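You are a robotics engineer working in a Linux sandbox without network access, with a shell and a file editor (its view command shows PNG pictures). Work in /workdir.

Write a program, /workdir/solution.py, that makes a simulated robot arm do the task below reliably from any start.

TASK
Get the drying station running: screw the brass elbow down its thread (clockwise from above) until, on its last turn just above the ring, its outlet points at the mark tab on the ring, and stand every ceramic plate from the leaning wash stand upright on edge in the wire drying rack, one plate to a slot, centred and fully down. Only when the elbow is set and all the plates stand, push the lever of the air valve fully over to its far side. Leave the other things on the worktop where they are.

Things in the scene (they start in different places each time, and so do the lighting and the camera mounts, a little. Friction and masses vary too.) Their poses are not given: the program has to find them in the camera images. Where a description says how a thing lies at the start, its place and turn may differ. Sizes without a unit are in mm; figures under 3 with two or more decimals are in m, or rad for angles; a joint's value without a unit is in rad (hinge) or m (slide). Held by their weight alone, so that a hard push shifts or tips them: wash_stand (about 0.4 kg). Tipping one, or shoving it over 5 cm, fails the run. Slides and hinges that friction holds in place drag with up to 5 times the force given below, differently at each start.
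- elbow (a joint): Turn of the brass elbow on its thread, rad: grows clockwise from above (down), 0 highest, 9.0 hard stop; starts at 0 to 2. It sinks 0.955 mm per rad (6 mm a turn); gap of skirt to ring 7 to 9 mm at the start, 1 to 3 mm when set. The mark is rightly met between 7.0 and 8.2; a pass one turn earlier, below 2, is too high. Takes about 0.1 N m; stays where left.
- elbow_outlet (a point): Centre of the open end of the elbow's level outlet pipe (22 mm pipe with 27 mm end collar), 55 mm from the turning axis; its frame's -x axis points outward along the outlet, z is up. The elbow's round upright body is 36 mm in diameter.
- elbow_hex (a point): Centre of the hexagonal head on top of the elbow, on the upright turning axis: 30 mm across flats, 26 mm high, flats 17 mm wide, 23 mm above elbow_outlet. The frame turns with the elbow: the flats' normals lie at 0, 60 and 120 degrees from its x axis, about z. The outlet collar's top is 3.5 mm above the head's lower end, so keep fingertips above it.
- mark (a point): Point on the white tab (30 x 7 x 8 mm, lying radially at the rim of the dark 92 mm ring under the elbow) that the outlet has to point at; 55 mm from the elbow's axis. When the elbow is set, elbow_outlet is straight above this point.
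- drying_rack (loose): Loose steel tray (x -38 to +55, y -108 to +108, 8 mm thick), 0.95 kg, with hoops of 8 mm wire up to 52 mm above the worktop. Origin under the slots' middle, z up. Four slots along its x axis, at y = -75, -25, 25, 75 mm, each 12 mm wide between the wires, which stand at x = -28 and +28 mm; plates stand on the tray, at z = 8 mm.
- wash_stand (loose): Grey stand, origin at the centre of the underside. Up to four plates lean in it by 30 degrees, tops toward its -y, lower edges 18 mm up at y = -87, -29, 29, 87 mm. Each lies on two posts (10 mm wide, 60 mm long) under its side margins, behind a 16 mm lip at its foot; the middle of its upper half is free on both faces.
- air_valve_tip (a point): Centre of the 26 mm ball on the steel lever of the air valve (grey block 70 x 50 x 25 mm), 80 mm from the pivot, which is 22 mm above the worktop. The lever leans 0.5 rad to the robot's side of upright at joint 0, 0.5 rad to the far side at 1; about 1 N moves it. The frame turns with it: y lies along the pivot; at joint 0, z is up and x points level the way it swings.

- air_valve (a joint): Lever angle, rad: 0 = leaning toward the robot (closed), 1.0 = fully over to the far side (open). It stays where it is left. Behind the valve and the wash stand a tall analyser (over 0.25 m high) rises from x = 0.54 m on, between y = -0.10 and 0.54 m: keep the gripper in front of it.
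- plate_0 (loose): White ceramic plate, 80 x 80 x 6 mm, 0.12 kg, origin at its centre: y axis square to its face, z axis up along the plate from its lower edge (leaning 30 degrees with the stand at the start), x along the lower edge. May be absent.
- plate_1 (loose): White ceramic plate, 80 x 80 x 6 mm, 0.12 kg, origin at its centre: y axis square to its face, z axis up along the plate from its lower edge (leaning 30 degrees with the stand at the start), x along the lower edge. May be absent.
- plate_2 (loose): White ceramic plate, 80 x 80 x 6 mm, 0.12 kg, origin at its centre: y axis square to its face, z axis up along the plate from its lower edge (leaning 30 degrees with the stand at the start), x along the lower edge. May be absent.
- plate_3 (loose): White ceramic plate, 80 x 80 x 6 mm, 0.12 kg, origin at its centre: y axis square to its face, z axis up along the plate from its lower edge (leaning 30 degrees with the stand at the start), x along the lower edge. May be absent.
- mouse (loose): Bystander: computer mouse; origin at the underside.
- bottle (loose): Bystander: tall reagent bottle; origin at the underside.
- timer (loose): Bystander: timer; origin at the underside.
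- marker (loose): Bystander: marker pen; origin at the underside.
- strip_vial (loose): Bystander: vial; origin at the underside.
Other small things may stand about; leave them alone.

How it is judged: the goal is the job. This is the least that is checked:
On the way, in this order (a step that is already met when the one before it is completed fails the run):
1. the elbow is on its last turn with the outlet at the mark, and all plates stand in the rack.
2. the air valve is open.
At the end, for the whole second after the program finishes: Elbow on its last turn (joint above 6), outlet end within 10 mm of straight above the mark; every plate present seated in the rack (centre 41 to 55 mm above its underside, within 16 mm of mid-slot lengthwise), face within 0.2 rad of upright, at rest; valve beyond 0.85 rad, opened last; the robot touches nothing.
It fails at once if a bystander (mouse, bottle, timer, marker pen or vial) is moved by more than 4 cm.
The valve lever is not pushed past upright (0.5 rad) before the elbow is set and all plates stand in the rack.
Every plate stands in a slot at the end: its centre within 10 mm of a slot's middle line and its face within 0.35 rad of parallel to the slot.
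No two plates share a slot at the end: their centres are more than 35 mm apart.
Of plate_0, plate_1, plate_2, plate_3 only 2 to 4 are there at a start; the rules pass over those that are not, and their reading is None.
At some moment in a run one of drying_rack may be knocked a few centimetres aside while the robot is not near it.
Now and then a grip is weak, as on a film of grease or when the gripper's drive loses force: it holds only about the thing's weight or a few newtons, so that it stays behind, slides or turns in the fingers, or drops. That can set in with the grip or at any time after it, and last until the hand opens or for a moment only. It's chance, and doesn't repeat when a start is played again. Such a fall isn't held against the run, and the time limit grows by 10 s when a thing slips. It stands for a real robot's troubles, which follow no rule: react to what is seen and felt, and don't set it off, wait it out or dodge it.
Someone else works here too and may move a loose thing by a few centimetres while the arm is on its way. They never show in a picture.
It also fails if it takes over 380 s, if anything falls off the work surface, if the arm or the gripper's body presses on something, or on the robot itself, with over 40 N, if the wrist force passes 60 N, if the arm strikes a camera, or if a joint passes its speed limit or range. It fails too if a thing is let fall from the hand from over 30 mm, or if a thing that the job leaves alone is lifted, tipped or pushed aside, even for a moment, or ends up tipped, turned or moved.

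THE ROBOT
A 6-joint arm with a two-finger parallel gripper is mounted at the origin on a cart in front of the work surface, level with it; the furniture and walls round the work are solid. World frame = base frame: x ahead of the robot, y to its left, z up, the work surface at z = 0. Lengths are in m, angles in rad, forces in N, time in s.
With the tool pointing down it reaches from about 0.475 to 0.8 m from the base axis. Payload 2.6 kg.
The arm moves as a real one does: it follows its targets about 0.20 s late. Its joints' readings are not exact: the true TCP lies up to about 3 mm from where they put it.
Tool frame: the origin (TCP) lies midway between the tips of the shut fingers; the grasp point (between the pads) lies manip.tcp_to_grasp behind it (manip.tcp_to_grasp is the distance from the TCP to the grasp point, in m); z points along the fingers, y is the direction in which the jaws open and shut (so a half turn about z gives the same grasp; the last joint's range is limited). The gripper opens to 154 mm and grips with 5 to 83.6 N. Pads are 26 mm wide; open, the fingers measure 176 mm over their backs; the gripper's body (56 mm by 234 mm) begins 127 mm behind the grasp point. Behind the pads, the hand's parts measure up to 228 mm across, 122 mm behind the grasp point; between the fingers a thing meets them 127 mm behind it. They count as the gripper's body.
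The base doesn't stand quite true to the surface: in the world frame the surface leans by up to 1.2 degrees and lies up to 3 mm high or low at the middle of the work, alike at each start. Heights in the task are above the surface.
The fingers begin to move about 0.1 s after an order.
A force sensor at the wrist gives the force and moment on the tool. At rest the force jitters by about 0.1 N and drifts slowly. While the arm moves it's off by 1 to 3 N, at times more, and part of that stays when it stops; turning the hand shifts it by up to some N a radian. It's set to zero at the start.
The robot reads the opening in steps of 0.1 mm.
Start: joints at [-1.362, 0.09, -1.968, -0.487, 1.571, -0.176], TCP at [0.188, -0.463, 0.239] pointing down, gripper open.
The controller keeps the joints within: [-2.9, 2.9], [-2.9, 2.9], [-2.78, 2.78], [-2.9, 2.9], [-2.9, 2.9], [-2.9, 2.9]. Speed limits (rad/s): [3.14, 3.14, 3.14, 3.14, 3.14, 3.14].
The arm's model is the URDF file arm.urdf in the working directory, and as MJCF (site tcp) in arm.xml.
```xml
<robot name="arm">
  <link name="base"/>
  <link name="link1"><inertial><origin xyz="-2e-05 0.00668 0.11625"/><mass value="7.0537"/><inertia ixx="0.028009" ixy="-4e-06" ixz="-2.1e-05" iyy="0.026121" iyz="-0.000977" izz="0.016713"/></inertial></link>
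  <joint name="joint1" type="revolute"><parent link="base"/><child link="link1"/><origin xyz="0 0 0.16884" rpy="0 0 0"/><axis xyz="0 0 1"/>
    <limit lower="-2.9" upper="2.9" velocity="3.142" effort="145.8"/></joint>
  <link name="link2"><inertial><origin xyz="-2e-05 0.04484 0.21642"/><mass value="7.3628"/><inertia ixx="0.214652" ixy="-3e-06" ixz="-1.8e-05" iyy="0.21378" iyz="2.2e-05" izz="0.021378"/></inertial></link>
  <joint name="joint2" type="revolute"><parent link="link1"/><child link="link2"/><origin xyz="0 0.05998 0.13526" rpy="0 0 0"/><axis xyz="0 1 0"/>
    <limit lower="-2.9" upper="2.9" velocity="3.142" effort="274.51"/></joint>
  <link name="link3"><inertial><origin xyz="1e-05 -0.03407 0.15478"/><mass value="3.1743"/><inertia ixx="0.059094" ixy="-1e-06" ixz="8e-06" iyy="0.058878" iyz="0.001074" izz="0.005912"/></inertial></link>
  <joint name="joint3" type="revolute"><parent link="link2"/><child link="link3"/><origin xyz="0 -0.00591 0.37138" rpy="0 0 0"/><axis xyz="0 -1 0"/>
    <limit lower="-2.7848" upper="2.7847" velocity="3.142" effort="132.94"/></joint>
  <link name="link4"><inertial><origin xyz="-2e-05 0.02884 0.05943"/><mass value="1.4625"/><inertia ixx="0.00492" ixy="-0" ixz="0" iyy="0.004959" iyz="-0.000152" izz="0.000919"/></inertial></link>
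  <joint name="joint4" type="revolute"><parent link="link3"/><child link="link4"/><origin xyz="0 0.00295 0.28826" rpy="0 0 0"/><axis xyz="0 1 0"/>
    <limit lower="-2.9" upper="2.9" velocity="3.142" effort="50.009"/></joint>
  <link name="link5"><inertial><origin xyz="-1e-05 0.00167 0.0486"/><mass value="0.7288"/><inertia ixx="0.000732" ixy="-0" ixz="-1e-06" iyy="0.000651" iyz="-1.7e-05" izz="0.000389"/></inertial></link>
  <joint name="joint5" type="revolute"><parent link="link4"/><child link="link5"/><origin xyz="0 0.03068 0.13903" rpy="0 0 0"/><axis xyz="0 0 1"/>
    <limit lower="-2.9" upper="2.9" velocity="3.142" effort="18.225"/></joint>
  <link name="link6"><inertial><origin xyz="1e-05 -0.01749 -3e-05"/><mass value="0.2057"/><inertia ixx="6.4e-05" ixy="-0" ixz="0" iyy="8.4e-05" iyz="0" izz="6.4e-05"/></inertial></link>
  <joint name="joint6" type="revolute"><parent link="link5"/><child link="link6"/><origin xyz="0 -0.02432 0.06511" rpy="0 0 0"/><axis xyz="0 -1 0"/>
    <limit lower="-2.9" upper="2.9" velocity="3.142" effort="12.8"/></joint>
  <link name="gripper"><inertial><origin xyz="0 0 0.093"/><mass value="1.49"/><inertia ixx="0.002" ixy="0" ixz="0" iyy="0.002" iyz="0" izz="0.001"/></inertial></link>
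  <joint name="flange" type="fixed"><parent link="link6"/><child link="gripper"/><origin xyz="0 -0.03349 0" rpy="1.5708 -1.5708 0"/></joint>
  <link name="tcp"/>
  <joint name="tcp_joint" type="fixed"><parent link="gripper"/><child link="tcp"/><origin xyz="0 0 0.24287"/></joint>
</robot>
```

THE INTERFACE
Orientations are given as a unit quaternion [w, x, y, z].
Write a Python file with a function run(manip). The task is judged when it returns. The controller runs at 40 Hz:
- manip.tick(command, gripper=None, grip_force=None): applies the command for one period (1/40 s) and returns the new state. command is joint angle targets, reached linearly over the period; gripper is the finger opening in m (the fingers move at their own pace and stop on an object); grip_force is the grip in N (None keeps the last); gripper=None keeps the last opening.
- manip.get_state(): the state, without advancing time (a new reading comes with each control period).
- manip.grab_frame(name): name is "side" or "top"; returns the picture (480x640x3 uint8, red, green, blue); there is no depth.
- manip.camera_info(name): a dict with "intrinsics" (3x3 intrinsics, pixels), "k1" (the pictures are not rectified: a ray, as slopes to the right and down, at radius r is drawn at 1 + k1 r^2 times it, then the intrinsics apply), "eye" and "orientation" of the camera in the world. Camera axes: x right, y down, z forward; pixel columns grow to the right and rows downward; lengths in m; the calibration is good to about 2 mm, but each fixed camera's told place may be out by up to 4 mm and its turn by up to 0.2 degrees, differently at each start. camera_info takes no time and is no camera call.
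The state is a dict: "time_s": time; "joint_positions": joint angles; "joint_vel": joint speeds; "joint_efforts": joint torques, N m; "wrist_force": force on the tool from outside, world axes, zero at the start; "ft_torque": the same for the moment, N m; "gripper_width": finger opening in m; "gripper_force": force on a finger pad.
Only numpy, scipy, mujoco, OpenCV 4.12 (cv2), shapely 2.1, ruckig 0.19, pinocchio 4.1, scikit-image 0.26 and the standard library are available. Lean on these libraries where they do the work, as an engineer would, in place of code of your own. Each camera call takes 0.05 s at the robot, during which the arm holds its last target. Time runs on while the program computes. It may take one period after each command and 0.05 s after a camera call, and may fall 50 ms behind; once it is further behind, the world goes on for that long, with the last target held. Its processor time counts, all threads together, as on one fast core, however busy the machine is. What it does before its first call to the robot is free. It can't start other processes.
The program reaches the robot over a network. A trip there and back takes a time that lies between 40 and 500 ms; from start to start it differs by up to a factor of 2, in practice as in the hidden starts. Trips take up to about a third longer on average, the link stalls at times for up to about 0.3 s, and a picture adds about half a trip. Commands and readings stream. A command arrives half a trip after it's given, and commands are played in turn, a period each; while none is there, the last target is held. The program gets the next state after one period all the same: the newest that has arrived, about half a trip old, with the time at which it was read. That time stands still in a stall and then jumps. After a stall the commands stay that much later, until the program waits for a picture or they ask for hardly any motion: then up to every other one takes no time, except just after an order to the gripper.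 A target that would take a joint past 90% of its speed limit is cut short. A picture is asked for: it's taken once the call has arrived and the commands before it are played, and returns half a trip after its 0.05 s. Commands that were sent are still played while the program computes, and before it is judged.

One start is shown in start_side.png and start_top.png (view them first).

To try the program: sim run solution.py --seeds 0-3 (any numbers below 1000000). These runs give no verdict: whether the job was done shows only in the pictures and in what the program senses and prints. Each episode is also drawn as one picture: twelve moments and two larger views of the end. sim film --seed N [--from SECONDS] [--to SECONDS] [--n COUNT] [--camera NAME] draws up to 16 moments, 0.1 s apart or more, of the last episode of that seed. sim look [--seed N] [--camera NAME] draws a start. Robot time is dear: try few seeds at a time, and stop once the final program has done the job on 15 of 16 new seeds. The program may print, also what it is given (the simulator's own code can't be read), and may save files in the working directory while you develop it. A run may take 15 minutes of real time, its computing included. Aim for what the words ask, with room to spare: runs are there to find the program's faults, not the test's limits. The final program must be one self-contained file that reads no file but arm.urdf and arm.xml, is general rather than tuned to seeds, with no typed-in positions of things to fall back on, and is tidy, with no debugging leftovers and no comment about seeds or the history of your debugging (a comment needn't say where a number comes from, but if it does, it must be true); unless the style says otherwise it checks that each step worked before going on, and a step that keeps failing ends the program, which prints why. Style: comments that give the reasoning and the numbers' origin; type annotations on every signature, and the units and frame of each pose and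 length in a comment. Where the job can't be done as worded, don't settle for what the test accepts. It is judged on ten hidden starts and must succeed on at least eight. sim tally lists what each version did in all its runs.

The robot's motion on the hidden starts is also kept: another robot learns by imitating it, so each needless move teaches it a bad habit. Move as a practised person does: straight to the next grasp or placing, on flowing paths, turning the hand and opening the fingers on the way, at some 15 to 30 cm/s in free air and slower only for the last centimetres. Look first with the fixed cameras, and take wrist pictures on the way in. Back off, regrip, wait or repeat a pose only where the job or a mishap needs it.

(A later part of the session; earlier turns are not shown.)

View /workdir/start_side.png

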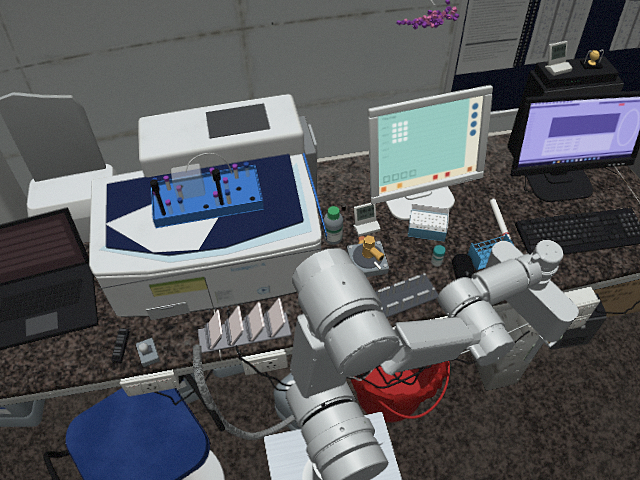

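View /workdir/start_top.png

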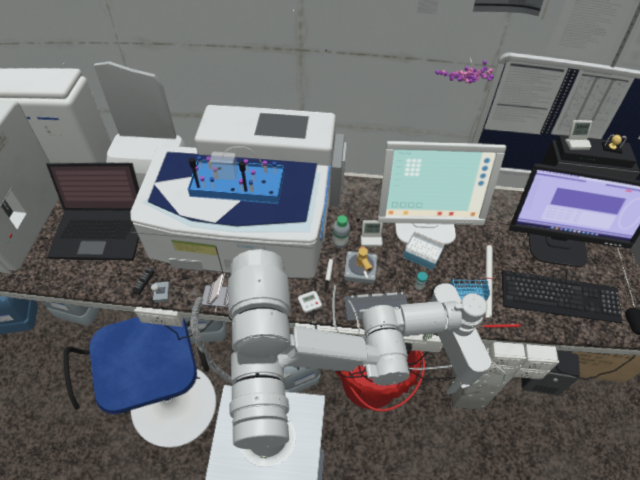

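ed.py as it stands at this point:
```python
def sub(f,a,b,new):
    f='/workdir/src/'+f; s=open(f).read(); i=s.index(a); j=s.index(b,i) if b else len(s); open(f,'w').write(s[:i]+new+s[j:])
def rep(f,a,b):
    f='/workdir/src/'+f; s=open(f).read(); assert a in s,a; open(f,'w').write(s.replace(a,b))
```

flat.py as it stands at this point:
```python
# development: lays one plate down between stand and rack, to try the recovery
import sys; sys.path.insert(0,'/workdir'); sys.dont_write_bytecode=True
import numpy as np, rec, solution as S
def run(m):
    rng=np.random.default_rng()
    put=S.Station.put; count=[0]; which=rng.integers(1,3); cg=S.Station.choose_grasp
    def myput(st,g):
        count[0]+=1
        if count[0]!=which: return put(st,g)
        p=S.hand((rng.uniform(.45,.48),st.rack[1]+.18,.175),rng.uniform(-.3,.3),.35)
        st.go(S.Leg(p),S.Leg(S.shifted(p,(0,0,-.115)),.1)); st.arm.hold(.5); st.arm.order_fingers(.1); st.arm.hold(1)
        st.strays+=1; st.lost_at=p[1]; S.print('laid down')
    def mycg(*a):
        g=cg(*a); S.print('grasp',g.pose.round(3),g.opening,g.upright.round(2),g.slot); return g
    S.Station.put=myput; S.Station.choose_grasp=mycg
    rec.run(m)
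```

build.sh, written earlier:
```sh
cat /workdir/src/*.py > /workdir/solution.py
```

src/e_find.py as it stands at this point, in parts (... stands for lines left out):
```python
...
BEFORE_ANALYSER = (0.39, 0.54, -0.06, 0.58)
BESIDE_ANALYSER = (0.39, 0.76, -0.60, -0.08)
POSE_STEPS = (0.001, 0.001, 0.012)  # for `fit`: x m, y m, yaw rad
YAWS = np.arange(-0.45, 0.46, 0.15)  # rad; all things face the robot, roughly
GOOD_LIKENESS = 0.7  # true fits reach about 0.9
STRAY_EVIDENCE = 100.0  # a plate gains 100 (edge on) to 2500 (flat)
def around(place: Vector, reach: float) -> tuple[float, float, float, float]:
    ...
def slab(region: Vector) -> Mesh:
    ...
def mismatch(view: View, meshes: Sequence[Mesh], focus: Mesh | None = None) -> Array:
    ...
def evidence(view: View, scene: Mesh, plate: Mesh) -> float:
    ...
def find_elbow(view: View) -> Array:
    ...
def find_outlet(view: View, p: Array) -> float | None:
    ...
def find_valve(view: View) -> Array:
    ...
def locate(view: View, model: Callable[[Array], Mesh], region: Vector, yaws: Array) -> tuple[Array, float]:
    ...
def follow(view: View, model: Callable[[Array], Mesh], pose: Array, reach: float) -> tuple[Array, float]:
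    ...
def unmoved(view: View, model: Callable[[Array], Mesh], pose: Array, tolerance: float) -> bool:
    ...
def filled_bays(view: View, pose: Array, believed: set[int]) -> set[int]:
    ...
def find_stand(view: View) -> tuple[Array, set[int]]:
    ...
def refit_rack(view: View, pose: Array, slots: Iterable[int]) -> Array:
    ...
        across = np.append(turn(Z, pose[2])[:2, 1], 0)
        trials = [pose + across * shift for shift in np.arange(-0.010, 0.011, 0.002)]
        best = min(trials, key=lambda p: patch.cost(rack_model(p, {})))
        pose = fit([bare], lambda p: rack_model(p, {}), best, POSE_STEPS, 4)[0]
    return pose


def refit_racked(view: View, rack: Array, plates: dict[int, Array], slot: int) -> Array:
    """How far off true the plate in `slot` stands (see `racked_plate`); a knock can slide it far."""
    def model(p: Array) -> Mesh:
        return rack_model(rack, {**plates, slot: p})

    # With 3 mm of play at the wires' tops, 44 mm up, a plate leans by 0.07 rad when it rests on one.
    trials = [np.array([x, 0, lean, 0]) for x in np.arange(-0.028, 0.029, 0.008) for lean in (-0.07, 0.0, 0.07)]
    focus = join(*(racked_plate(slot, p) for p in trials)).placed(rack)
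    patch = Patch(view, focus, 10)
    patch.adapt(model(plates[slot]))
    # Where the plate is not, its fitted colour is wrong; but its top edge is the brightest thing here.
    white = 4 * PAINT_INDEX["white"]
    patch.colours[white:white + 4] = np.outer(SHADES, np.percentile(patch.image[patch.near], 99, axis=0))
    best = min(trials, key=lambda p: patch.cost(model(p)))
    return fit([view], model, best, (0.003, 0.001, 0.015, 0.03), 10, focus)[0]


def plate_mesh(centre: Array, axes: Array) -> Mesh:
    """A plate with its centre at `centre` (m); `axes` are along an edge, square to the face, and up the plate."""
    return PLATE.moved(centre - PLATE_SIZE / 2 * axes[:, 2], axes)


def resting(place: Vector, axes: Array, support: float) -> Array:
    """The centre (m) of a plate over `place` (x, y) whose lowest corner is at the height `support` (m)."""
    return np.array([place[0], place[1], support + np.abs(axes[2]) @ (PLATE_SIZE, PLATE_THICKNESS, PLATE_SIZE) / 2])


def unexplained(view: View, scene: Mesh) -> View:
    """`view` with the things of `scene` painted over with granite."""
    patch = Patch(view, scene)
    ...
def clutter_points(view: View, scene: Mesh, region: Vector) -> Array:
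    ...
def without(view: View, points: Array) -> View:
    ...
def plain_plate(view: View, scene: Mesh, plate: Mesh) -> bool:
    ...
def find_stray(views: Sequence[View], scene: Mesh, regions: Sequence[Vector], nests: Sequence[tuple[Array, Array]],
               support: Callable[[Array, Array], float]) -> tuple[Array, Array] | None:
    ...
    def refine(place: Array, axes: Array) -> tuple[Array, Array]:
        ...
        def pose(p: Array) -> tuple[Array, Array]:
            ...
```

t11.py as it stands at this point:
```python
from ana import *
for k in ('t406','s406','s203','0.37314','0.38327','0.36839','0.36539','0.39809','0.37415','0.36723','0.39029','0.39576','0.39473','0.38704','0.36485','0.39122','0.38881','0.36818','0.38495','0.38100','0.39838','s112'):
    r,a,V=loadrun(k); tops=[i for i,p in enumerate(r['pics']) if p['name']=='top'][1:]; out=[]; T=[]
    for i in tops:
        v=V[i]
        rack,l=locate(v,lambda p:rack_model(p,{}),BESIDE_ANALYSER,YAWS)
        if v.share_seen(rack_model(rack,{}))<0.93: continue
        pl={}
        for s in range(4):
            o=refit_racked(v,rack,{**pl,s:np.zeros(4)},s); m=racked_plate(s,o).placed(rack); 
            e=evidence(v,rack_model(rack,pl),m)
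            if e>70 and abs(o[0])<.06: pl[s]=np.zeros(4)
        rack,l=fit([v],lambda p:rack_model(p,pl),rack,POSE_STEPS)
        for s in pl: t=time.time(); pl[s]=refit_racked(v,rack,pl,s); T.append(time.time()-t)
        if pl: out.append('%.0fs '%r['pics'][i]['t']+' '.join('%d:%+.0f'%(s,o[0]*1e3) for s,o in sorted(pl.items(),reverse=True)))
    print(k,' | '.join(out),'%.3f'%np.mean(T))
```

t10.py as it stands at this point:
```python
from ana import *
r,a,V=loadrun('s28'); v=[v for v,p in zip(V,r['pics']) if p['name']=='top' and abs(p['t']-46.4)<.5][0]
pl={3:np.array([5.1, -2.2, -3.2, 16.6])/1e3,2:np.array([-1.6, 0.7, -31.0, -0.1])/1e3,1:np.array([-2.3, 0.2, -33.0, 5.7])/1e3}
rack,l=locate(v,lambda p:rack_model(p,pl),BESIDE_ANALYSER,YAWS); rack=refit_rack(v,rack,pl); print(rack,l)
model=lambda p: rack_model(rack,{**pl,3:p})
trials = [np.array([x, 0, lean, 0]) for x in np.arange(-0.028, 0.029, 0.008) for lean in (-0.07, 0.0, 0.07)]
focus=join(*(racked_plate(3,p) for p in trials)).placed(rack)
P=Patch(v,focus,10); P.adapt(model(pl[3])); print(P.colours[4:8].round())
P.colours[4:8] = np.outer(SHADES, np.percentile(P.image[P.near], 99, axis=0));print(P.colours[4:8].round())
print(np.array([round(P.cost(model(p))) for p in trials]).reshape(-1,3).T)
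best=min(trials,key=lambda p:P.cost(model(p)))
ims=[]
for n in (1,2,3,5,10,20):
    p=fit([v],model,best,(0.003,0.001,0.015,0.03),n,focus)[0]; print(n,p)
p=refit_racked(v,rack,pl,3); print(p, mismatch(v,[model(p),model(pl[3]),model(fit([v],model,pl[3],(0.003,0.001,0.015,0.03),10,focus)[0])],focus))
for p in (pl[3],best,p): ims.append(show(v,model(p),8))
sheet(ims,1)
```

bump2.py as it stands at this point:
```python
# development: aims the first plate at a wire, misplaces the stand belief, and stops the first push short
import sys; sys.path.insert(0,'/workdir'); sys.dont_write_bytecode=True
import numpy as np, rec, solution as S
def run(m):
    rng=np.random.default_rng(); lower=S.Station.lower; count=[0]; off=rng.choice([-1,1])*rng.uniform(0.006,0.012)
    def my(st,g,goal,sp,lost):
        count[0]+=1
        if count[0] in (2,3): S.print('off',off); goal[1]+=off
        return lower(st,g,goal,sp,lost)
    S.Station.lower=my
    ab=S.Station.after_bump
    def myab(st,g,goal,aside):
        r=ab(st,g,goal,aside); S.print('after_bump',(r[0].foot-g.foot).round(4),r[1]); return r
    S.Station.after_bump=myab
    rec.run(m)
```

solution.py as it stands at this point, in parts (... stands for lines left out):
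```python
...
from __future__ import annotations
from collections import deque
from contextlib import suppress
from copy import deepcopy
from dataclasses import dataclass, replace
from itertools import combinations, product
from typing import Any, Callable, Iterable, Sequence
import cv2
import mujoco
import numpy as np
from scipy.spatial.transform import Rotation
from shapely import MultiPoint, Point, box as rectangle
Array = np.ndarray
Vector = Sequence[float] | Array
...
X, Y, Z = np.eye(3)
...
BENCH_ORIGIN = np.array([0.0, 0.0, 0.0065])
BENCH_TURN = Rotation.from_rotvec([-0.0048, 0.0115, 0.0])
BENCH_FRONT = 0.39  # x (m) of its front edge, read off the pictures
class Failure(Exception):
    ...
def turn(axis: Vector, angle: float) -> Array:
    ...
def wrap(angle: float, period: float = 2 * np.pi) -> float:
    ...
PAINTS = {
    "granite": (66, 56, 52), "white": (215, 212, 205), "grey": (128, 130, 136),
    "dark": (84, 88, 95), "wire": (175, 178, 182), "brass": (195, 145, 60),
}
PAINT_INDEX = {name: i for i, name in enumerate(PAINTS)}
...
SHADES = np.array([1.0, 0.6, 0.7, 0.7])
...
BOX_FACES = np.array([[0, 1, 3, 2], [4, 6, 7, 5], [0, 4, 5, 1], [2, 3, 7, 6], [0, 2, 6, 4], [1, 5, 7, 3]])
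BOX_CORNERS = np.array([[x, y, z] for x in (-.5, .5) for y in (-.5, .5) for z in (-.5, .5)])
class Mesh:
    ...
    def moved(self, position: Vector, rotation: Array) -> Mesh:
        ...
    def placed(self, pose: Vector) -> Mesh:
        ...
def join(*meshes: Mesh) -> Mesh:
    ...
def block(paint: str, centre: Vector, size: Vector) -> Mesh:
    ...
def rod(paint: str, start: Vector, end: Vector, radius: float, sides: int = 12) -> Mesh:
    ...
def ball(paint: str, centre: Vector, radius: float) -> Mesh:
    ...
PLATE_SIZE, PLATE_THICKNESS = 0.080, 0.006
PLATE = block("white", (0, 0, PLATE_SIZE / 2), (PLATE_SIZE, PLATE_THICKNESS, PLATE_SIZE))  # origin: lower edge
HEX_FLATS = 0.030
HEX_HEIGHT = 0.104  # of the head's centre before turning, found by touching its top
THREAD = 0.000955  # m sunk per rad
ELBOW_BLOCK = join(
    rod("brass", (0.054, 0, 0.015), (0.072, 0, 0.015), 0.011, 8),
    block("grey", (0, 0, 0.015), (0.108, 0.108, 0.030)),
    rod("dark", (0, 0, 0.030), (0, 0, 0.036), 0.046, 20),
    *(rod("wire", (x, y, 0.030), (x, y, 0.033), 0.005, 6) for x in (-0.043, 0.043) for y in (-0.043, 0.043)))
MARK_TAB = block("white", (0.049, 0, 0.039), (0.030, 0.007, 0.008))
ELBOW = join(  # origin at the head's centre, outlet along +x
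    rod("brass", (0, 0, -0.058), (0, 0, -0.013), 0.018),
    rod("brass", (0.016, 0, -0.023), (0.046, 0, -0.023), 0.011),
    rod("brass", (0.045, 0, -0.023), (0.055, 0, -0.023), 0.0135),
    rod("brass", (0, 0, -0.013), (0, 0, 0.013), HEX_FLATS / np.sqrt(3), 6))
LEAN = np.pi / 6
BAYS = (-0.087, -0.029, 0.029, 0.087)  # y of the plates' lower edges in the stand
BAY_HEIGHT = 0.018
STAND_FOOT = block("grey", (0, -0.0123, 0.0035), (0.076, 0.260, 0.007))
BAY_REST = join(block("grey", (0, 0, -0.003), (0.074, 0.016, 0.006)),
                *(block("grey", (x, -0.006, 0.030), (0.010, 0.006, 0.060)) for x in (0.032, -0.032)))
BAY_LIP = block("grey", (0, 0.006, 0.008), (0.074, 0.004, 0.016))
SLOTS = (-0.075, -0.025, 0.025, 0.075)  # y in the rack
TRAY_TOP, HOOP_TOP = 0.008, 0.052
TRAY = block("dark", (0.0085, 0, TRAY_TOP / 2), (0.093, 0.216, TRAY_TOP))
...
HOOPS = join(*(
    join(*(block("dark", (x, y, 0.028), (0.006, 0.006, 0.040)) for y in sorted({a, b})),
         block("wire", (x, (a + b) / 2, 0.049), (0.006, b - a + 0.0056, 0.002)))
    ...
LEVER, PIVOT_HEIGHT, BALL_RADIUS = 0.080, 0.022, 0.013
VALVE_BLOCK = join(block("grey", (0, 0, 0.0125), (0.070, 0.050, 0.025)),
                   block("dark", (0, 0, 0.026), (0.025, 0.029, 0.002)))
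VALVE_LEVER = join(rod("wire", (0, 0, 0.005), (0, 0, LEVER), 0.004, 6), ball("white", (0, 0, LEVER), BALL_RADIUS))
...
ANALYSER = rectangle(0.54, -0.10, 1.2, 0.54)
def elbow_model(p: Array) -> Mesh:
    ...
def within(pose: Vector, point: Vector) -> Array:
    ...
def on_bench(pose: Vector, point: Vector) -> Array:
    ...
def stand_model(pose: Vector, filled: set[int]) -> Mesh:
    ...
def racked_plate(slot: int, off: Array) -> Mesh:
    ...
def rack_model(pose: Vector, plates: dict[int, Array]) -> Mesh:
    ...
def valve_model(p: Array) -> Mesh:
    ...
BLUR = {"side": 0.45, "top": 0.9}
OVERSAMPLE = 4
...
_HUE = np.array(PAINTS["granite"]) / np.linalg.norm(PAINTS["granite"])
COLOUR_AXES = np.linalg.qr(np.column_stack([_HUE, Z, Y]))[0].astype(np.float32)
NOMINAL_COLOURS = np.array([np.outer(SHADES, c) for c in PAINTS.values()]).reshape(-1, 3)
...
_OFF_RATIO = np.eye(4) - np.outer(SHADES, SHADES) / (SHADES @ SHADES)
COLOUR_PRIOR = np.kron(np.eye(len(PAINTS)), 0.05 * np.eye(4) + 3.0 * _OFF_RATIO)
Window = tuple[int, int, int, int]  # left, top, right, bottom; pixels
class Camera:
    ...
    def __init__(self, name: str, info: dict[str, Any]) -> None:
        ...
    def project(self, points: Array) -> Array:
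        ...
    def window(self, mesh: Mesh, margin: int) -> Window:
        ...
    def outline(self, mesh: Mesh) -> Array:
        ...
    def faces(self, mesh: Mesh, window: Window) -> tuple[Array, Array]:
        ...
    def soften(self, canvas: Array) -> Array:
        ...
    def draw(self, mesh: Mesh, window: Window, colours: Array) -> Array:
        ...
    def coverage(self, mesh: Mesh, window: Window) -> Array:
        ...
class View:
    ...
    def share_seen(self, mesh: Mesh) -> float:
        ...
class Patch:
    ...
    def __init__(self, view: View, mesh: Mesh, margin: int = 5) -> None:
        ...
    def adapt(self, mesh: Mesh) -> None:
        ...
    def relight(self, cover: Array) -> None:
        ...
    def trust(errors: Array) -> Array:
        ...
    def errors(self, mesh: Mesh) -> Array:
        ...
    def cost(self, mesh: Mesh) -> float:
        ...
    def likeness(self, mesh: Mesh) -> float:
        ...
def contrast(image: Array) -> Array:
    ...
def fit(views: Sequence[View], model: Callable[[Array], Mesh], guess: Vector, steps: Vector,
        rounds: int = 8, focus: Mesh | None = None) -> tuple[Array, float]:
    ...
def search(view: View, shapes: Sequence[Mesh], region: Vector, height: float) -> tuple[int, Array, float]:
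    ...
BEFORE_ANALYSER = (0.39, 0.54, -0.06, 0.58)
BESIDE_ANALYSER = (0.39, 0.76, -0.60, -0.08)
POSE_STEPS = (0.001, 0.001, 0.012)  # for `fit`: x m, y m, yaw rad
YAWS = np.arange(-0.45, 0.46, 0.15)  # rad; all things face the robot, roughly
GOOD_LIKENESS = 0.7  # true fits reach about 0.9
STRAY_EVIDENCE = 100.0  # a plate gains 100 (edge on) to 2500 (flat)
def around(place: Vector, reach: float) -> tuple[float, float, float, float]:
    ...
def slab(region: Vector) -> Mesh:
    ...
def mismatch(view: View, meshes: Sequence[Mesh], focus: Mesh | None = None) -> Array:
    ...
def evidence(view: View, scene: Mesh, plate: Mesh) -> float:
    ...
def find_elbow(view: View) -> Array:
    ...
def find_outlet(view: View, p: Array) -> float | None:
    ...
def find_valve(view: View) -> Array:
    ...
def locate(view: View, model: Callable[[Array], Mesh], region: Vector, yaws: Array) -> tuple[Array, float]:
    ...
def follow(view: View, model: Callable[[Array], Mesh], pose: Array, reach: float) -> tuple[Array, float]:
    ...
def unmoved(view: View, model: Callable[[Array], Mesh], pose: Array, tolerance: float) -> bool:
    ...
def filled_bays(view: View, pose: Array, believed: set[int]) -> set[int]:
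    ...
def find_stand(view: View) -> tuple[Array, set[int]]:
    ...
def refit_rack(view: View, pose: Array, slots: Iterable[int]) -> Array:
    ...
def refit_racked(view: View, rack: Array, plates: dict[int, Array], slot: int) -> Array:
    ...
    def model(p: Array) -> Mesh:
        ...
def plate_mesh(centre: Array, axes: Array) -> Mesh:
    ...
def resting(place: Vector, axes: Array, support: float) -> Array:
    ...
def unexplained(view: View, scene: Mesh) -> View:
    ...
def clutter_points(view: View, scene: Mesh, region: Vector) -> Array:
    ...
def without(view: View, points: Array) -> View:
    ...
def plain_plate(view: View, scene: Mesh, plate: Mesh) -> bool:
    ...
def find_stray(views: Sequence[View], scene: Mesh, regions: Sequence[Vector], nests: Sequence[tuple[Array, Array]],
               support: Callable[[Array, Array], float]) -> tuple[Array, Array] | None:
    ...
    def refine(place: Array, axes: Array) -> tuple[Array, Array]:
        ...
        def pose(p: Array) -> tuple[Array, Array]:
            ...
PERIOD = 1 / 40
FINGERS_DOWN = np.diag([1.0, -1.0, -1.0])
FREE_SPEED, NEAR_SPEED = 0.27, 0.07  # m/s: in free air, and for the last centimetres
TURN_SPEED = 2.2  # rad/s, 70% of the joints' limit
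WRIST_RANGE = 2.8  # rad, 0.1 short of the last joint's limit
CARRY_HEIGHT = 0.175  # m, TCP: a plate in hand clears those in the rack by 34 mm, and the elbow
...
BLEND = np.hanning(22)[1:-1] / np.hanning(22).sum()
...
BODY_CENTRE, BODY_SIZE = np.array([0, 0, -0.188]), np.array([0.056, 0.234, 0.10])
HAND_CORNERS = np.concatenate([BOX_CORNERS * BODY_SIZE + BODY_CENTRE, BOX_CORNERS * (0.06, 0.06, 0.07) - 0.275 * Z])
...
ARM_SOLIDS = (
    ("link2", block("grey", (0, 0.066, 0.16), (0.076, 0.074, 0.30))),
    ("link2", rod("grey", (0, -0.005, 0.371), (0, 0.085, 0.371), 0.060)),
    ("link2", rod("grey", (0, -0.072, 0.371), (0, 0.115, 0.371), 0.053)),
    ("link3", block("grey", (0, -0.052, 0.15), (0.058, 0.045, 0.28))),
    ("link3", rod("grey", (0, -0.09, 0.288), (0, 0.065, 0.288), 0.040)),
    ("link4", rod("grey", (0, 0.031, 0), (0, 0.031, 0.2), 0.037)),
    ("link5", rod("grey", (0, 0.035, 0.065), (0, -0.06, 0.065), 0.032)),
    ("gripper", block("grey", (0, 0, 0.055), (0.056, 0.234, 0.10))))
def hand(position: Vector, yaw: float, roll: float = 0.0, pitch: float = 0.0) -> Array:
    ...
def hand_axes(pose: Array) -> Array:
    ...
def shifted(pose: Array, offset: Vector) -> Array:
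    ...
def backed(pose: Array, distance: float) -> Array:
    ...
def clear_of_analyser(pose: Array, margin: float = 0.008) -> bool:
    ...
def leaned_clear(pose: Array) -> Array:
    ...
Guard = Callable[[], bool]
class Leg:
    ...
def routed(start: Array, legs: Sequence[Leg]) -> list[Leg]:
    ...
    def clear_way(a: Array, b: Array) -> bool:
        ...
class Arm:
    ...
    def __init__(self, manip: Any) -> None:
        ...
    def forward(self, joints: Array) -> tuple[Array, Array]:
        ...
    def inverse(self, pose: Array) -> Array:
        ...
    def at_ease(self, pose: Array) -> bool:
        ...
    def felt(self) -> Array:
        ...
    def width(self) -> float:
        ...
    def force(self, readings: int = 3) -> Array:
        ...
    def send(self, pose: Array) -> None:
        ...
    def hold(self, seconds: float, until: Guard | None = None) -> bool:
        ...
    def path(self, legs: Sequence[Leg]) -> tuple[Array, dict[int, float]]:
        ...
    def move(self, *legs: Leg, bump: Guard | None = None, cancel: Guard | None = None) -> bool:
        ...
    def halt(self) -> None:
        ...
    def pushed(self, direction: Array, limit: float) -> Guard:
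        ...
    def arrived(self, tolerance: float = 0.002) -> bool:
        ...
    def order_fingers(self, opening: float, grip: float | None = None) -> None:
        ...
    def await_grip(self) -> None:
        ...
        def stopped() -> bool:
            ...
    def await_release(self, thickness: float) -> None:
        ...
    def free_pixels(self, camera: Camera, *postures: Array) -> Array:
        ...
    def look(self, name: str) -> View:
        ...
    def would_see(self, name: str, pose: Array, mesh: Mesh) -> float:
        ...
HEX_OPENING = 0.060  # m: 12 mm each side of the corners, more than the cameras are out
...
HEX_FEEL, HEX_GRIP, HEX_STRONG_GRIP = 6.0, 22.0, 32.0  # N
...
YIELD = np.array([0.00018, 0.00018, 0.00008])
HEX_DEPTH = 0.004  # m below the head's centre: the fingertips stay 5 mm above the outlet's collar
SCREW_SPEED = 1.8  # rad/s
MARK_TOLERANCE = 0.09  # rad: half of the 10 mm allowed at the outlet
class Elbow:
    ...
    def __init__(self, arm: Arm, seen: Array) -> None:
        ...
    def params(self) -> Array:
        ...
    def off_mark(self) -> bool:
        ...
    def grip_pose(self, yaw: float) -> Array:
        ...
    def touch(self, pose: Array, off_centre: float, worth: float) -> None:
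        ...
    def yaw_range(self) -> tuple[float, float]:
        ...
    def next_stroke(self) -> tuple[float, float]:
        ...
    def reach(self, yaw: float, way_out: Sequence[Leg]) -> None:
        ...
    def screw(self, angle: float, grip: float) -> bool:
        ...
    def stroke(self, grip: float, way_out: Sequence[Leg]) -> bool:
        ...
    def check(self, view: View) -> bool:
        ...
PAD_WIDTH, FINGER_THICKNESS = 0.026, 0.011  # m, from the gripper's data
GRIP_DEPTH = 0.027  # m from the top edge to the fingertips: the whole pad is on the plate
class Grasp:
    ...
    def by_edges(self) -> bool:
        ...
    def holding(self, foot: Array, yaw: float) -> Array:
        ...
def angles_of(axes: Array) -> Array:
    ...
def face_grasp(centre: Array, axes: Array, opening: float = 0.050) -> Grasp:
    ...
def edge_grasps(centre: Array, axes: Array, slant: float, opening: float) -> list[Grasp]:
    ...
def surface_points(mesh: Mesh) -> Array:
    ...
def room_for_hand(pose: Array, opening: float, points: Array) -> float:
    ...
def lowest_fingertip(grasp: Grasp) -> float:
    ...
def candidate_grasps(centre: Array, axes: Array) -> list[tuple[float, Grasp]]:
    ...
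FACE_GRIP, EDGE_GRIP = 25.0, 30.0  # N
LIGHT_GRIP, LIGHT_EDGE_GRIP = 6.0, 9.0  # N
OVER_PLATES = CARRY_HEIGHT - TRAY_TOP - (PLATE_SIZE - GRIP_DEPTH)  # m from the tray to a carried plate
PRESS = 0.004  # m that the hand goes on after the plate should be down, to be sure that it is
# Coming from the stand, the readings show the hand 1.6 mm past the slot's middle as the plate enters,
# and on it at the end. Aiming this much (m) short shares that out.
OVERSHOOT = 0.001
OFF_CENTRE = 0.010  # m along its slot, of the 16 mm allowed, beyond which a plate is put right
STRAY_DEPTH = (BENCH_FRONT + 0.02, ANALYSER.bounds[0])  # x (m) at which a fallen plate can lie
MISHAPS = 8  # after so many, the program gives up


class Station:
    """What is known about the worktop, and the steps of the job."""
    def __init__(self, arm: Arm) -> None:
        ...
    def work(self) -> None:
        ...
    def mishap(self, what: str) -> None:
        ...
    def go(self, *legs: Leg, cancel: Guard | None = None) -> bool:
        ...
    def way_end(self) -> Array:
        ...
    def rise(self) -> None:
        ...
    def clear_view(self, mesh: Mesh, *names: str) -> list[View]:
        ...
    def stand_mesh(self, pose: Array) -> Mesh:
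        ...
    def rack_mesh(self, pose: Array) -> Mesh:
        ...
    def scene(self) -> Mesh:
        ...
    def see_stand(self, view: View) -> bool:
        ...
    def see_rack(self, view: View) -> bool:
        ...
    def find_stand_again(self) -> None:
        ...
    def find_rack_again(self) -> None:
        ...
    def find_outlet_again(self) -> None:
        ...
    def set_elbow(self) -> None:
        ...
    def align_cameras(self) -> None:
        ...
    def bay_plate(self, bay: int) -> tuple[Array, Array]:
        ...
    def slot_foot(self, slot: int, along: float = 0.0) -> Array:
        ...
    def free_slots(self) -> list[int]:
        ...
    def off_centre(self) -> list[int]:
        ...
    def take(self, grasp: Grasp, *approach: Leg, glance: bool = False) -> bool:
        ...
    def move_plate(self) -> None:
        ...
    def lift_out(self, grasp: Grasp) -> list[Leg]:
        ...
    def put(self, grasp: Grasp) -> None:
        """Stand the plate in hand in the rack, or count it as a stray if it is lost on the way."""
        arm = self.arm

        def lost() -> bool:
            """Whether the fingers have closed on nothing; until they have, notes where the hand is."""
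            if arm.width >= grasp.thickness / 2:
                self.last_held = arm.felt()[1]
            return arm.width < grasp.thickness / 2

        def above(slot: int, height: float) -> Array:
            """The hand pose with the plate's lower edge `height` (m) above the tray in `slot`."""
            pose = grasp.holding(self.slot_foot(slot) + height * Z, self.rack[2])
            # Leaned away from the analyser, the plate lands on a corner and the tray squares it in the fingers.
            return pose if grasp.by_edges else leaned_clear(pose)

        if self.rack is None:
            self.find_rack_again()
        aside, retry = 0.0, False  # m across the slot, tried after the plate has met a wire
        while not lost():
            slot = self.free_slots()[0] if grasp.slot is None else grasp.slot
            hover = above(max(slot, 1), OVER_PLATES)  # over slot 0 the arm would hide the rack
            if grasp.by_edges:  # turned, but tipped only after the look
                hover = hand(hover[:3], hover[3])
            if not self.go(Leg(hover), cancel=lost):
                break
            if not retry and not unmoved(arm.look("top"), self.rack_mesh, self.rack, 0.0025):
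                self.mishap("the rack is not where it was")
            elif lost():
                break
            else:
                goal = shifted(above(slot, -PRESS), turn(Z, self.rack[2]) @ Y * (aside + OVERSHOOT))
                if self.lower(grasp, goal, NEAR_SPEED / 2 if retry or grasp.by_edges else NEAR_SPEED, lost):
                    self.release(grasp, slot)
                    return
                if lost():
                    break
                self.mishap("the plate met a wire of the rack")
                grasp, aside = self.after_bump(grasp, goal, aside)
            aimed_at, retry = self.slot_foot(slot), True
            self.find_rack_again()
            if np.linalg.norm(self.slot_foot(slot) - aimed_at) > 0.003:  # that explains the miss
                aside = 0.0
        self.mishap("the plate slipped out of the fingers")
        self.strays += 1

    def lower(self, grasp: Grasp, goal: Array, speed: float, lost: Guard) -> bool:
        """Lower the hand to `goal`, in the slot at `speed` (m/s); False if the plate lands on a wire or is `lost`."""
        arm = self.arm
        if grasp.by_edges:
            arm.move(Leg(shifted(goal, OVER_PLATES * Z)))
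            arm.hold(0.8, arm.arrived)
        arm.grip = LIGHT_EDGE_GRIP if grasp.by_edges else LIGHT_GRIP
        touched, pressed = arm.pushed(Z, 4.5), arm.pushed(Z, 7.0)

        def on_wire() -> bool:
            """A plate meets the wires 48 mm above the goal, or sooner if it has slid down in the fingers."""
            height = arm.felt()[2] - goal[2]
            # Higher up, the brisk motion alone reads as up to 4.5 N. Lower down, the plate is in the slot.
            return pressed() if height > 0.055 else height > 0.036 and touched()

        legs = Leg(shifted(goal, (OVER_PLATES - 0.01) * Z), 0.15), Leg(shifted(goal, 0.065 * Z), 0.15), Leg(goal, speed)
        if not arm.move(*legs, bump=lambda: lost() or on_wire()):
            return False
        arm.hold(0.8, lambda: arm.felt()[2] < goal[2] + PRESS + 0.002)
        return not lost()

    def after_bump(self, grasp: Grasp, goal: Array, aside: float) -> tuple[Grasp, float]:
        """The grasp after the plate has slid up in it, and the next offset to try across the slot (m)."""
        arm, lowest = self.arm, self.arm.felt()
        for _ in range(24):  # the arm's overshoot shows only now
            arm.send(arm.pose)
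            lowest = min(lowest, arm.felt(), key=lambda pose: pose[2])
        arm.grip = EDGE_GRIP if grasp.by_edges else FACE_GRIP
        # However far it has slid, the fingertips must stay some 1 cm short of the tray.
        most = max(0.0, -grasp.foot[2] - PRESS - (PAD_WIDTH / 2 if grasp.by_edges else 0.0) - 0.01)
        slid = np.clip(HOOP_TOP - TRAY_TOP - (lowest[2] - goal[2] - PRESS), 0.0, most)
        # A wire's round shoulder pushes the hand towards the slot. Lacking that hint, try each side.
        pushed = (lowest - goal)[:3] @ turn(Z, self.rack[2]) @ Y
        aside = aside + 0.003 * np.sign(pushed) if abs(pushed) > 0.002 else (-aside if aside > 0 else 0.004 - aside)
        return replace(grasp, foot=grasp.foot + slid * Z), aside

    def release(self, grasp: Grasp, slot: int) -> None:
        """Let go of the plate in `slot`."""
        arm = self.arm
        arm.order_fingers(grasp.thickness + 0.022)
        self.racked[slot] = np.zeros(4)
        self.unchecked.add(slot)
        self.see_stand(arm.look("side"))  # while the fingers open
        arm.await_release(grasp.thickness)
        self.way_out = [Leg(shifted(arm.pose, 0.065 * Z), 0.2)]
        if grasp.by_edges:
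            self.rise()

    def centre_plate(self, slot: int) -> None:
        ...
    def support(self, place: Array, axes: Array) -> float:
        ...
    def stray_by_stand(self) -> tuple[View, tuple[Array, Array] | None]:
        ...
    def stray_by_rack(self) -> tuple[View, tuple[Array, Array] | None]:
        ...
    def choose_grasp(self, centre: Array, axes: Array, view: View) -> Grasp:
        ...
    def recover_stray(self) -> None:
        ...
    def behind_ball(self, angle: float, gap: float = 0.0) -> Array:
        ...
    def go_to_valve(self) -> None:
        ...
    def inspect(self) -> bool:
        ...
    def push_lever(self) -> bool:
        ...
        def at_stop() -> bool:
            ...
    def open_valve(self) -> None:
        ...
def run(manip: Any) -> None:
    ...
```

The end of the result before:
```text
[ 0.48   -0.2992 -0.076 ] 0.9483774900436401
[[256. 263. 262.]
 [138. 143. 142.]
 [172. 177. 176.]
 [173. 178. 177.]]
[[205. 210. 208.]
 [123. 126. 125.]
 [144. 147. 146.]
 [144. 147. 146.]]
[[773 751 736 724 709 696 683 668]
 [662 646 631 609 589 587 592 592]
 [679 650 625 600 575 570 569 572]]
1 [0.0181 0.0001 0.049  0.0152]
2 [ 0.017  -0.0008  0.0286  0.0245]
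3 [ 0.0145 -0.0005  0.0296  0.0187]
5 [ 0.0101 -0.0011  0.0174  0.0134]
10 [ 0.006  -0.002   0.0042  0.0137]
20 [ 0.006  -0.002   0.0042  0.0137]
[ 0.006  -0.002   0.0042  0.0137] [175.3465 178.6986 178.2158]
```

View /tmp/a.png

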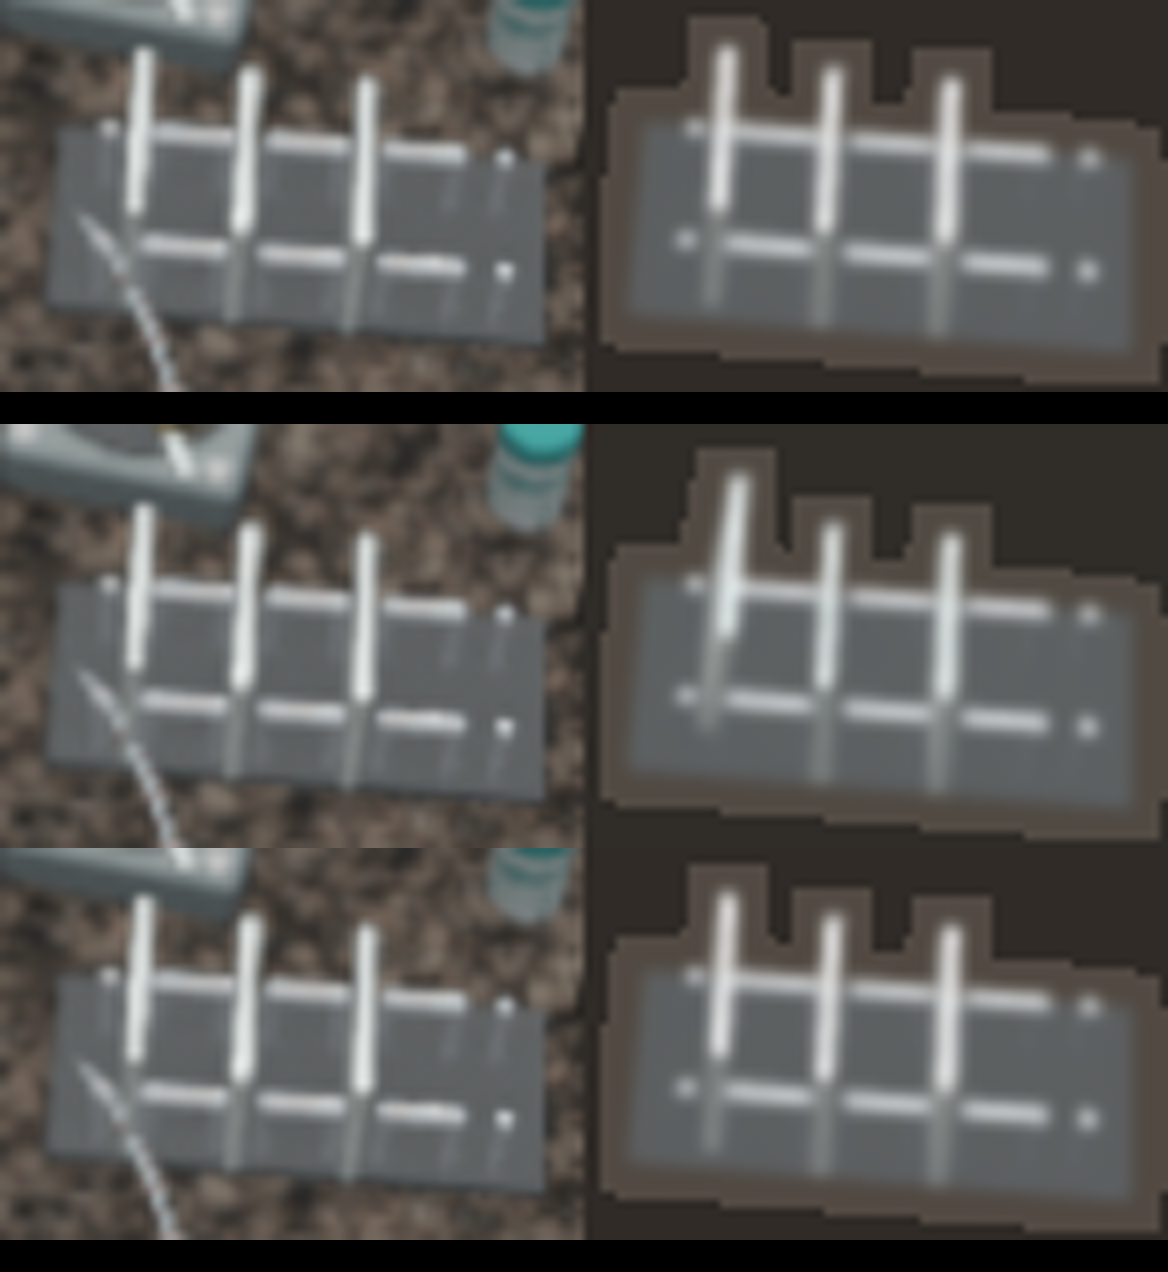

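```bash
cd /workdir && python - <<'E'
from ed import *
sub('e_find.py','def refit_racked(','def plate_mesh','''def refit_racked(view: View, rack: Array, plates: dict[int, Array], slot: int) -> Array:
    """How far off true the plate in `slot` stands (see `racked_plate`); a knock can slide it far."""
    def model(p: Array) -> Mesh:
        return rack_model(rack, {**plates, slot: p})

    def refine(p: Array) -> Array:
        return fit([view], model, p, (0.003, 0.001, 0.015, 0.03), 10, focus)[0]

    # With 3 mm of play at the wires' tops, 44 mm up, a plate leans by 0.07 rad when it rests on one.
    trials = [np.array([x, 0, lean, 0]) for x in np.arange(-0.028, 0.029, 0.008) for lean in (-0.07, 0.0, 0.07)]
    focus = join(*(racked_plate(slot, p) for p in trials)).placed(rack)
    near = refine(plates[slot])
    patch = Patch(view, focus, 10)
    patch.adapt(model(near))
    # Where the plate is not, its fitted colour is wrong; but its top edge is the brightest thing here.
    white = 4 * PAINT_INDEX["white"]
    patch.colours[white:white + 4] = np.outer(SHADES, np.percentile(patch.image[patch.near], 99, axis=0))
    best = min([near, *trials], key=lambda p: patch.cost(model(p)))
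    if best is near:
        return near
    both = near, refine(best)
    return both[np.argmin(mismatch(view, [model(p) for p in both], focus))]


''')
s=open('t11.py').read()
s=s.replace("('t406',","('s28','s507','t406',").replace("rack,l=fit([v],lambda p:rack_model(p,pl),rack,POSE_STEPS)","rack=refit_rack(v,rack,pl)").replace("and abs(o[0])<.06","and (abs(o[0])<.035 or k=='0.37314')")
open('t11.py','w').write(s)
E
sh build.sh; python t11.py
```

```text
s28 26s 3:+5 | 36s 3:+5 2:+0 | 46s 3:+6 2:-1 1:-2 | 62s 3:-6 2:+1 1:+1 0:+3 | 67s 3:-5 2:+1 1:+1 0:+3 0.073
s507 28s 3:+4 | 38s 3:+4 2:+1 | 51s 3:+2 2:-0 1:+3 | 56s 3:+3 2:+0 1:+4 0.072
t406 28s 3:+6 | 33s 3:+6 | 40s 3:+9 2:-1 | 56s 3:-22 2:-1 1:-1 | 68s 3:+1 2:-1 1:-1 | 72s 3:+2 2:-1 1:-1 0.079
s406 28s 3:+6 | 33s 3:+6 | 46s 3:-11 2:-1 | 61s 3:+2 2:-1 1:-1 | 65s 3:+2 2:-1 1:-2 0.087
s203 30s 3:+3 | 44s 3:-18 2:+6 | 56s 3:+4 2:+6 | 62s 3:+4 2:+6 0.067
0.37314 20s 3:+71 | 29s 3:+48 | 45s 3:+9 2:+6 | 55s 3:+8 2:+6 1:+5 | 66s 3:+8 2:+5 1:+5 0:+4 | 72s 3:+8 2:+4 1:+5 0:+3 0.079
0.38327 28s 3:+2 | 37s 3:-1 2:-2 | 42s 3:-0 2:-1 0.084
0.36839 27s 3:+1 | 37s 3:+1 2:-0 | 42s 3:+1 2:-0 0.075
0.36539 26s 3:+1 | 35s 3:+1 2:-1 | 44s 3:+1 2:-0 1:-1 | 49s 3:+1 2:+0 1:-1 0.072
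0.39809 28s 3:+8 | 37s 3:+8 2:+1 | 46s 3:+8 2:+1 1:+0 | 51s 3:+8 2:+1 1:-0 0.054
0.37415 28s 3:+5 | 37s 3:+4 2:-3 | 41s 3:+5 2:-3 0.058
0.36723 32s 3:+2 | 41s 3:+2 2:+4 | 52s 3:+3 2:+4 1:+2 | 62s 3:+4 2:+6 1:+3 0:+2 | 67s 3:+4 2:+6 1:+3 0:+2 0.059
0.39029 33s 3:+2 | 43s 3:+1 2:+3 | 53s 3:+3 2:+2 1:-0 | 58s 3:+3 2:+2 1:-0 0.064
0.39576 33s 3:+2 | 44s 3:+2 2:+0 | 54s 3:+2 2:-1 1:+1 | 58s 3:+2 2:+1 1:+1 0.102
0.39473 38s 2:+5 | 48s 2:+4 1:+3 | 53s 2:+5 1:+3 0.110
0.38704 41s 3:+0 | 51s 3:+1 2:-2 | 55s 3:+0 2:-2 0.129
0.36485 28s 3:+5 | 37s 3:+5 2:+1 | 58s 3:+6 2:+2 1:+4 | 68s 3:+6 2:+2 1:+4 0:-2 | 72s 3:+6 2:+2 1:+5 0:-2 0.068
0.39122 29s 3:+4 | 39s 3:+5 2:-1 | 49s 3:+4 2:-1 1:-1 | 59s 3:+5 2:-0 1:-2 0:-2 | 64s 3:+5 2:-1 1:-2 0:-2 0.093
0.38881 28s 3:+0 | 38s 3:+0 2:+5 | 44s 3:+8 2:+13 | 58s 3:+8 2:+2 1:-1 | 80s 3:+8 2:+2 1:-2 0:-8 | 85s 3:+8 2:+2 1:-1 0:-8 0.067
0.36818 27s 3:+4 | 37s 3:+4 2:+5 | 47s 3:+3 2:+5 1:-1 | 52s 3:+7 2:+10 1:+4 0.083
0.38495 39s 3:+0 | 50s 3:+0 2:+2 | 61s 3:-0 2:+2 1:+0 | 72s 3:-0 2:+3 1:+0 0:-1 | 85s 3:+0 2:+3 1:+1 0:-2 0.107
0.38100 39s 3:-2 | 43s 3:-1 | 51s 3:-0 2:+0 | 61s 3:-1 2:-0 0.083
0.39838 40s 2:+9 | 49s 2:+10 1:+7 | 55s 2:+10 1:+7 0.083
s112 66s 3:-0 | 76s 3:+0 2:+2 | 87s 3:-1 2:+1 1:+1 | 97s 3:+3 2:+2 1:+2 0:+2 | 103s 3:+2 2:+2 1:+2 0:+1 0.068
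```

```bash
cd /workdir && sed -i 's/uniform(0.006,0.012)/uniform(0.011,0.02)/' bump2.py && sed -i 's/lost_at/last_held/' flat.py && sim run bump2.py --seeds 27,29 | cut -c1-200 | grep -vE "drawn|follow|unmoved.*True|refit"; sim run flat.py --seeds 4 | cut -c1-200 | grep -vE "drawn|follow|unmoved.*True|refit"
```

```text
seed 27: ran (71.97 s, 1.15 s of it while the program computed)
  peaks (forces smoothed over 0.04 s; joint_speed as a share of its limit): {'wrist_N': 31.5, 'joint_speed': 0.72}; upsets: ['drying_rack was moved 32 mm at 2.1 s']
  printed:
    33.6 off -0.01869665533875858
    35.1 Mishap: the plate met a wire of the rack.
    35.8 after_bump [0.     0.     0.0222] -0.003
    39.3 off -0.01869665533875858
    41.0 Mishap: the plate met a wire of the rack.
    41.6 after_bump [0.     0.     0.0075] -0.006
    46.8 Mishap: the plate met a wire of the rack.
    47.3 after_bump [0.     0.     0.0085] -0.009000000000000001
    52.5 Mishap: the plate met a wire of the rack.
    53.1 after_bump [0.     0.     0.0008] -0.012
    58.7 Mishap: the plate met a wire of the rack.
    59.3 after_bump [0. 0. 0.] -0.015
    70.5 Stopped: the drying rack and its plates are not to be seen.
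    data/run_0.37661.pkl
seed 29: ran (76.32 s, 1.52 s of it while the program computed)
  peaks (forces smoothed over 0.04 s; joint_speed as a share of its limit): {'wrist_N': 36.19, 'joint_speed': 0.73}; upsets: ['drying_rack knocked at 56.6 s']
  printed:
    31.1 off -0.01940793409775167
    32.6 Mishap: the plate met a wire of the rack.
    33.2 after_bump [0.     0.     0.0208] -0.003
    36.5 off -0.01940793409775167
    38.1 Mishap: the plate met a wire of the rack.
    38.6 after_bump [0.     0.     0.0039] -0.006
    49.7 The rack has moved by 4 mm.
    59.9 The rack has moved by 25 mm.
    74.9 Done: the outlet is -0.01 rad from the mark, the plates stand +8, -3, -1, -0 mm from mid-slot, and the valve is open.
    data/run_0.37348.pkl
2 run
seed 4: ran (85.14 s, 6.47 s of it while the program computed)
  peaks (forces smoothed over 0.04 s; joint_speed as a share of its limit): {'wrist_N': 29.22, 'joint_speed': 0.84}
  printed:
    23.8 laid down
    33.2 Found a stray plate at [ 0.457 -0.156  0.004], 0.01 rad from flat.
    33.4 grasp [ 0.457 -0.166  0.009  1.633  0.    -0.65 ] 0.098 [-1.57  0.    0.92] 3
    83.7 Done: the outlet is +0.02 rad from the mark, the plates stand +0, -1, +0 mm from mid-slot, and the valve is open.
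    data/run_0.39396.pkl
1 run
```

```bash
cd /workdir && python - <<'E'
from ed import *
sub('i_job.py','        aside, retry = 0.0','    def lower(','''        retry, misses = False, 0
        while not lost():
            slot = self.free_slots()[0] if grasp.slot is None else grasp.slot
            hover = above(max(slot, 1), OVER_PLATES)  # over slot 0 the arm would hide the rack
            if grasp.by_edges:  # turned, but tipped only after the look
                hover = hand(hover[:3], hover[3])
            if not self.go(Leg(hover), cancel=lost):
                break
            if not retry and not unmoved(arm.look("top"), self.rack_mesh, self.rack, 0.0025):
                self.mishap("the rack is not where it was")
            elif lost():
                break
            else:
                goal = shifted(above(slot, -PRESS), turn(Z, self.rack[2]) @ Y * (AIMS[misses] + OVERSHOOT))
                if self.lower(grasp, goal, NEAR_SPEED / 2 if retry or grasp.by_edges else NEAR_SPEED, lost):
                    self.release(grasp, slot)
                    return
                if lost():
                    break
                self.mishap("the plate met a wire of the rack")
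                grasp, misses = self.after_bump(grasp, goal), misses + 1
                if misses == len(AIMS):
                    raise Failure("a plate will not go into its slot")
            aimed_at, retry = self.slot_foot(slot), True
            self.find_rack_again()
            if np.linalg.norm(self.slot_foot(slot) - aimed_at) > 0.003:  # that explains a miss
                misses = 0
        self.mishap("the plate slipped out of the fingers")
        self.strays += 1

''')
sub('i_job.py','    def after_bump(','    def release(','''    def after_bump(self, grasp: Grasp, goal: Array) -> Grasp:
        """The grasp after the plate, on the hand's way to `goal`, has met a wire and slid up in the fingers."""
        arm, lowest = self.arm, self.arm.felt()[2]
        for _ in range(24):  # the arm's overshoot shows only now
            arm.send(arm.pose)
            lowest = min(lowest, arm.felt()[2])
        arm.grip = EDGE_GRIP if grasp.by_edges else FACE_GRIP
        # However far it has slid, the fingertips must stay some 1 cm short of the tray.
        most = max(0.0, -grasp.foot[2] - PRESS - (PAD_WIDTH / 2 if grasp.by_edges else 0.0) - 0.01)
        slid = np.clip(HOOP_TOP - TRAY_TOP - (lowest - goal[2] - PRESS), 0.0, most)
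        return replace(grasp, foot=grasp.foot + slid * Z)

''')
rep('i_job.py','OFF_CENTRE =','''# m across the slot, tried in turn if a plate meets a wire. The wires' round shoulders guide in a plate
# that is up to 6 mm off, so these steps cannot miss the slot.
AIMS = (0.0, 0.005, -0.005, 0.010, -0.010)
OFF_CENTRE =''')
s=open('bump2.py').read(); i=s.index("    ab=S."); s=s[:i]+"    rec.run(m)\n"
s=s.replace("if count[0] in (2,3):","if len(st.racked)==1:").replace("uniform(0.011,0.02)","uniform(0.011,0.014)"); open('bump2.py','w').write(s)
E
sh build.sh; awk 'length>120' solution.py; sim run bump2.py --seeds 27,30,31 | cut -c1-200 | grep -vE "drawn|follow|unmoved.*True|refit"
```

```text
seed 27: ran (46.72 s, 1.15 s of it while the program computed)
  peaks (forces smoothed over 0.04 s; joint_speed as a share of its limit): {'wrist_N': 31.29, 'joint_speed': 0.73}; upsets: ['drying_rack was moved 32 mm at 2.1 s']
  printed:
    33.6 off 0.011405804579654018
    40.4 The rack has moved by 7 mm.
    45.3 Done: the outlet is +0.03 rad from the mark, the plates stand +5, -1 mm from mid-slot, and the valve is open.
    data/run_0.37661.pkl
seed 30: ran (83.78 s, 1.27 s of it while the program computed)
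  peaks (forces smoothed over 0.04 s; joint_speed as a share of its limit): {'wrist_N': 12.87, 'joint_speed': 0.72}
  printed:
    30.2 off 0.013498513478288263
    31.6 Mishap: the plate met a wire of the rack.
    35.5 off 0.013498513478288263
    37.1 Mishap: the plate met a wire of the rack.
    41.2 off 0.013498513478288263
    42.8 Mishap: the plate met a wire of the rack.
    45.6 The rack has moved by 6 mm.
    46.8 off 0.013498513478288263
    48.3 Mishap: the plate met a wire of the rack.
    52.3 off 0.013498513478288263
    53.9 Mishap: the plate met a wire of the rack.
    58.0 off 0.013498513478288263
    59.7 Mishap: the plate met a wire of the rack.
    62.6 The rack has moved by 6 mm.
    63.8 off 0.013498513478288263
    65.5 Mishap: the plate met a wire of the rack.
    69.5 off 0.013498513478288263
    71.5 Mishap: the plate met a wire of the rack.
    75.5 off 0.013498513478288263
    82.3 Stopped: the drying rack and its plates are not to be seen.
    data/run_0.40179.pkl
seed 31: ran (97.92 s, 1.81 s of it while the program computed)
  peaks (forces smoothed over 0.04 s; joint_speed as a share of its limit): {'wrist_N': 31.68, 'joint_speed': 0.7}; upsets: ['drying_rack was moved 18 mm at 2.3 s', 'drying_rack knocked at 40.4 s']
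  printed:
    29.8 off 0.01312059395713021
    31.2 Mishap: the plate met a wire of the rack.
    35.0 off 0.01312059395713021
    36.7 Mishap: the plate met a wire of the rack.
    40.6 off 0.01312059395713021
    42.1 Mishap: the plate met a wire of the rack.
    45.1 The rack has moved by 26 mm.
    46.3 off 0.01312059395713021
    48.0 Mishap: the plate met a wire of the rack.
    52.0 off 0.01312059395713021
    54.0 Mishap: the plate met a wire of the rack.
    58.1 off 0.01312059395713021
    66.0 The rack has moved by 60 mm.
    71.4 Mishap: a plate stands -16 mm from the middle of its slot.
    96.5 Done: the outlet is +0.02 rad from the mark, the plates stand +5, +1, -1, -1 mm from mid-slot, and the valve is open.
    data/run_0.40652.pkl
3 run
```

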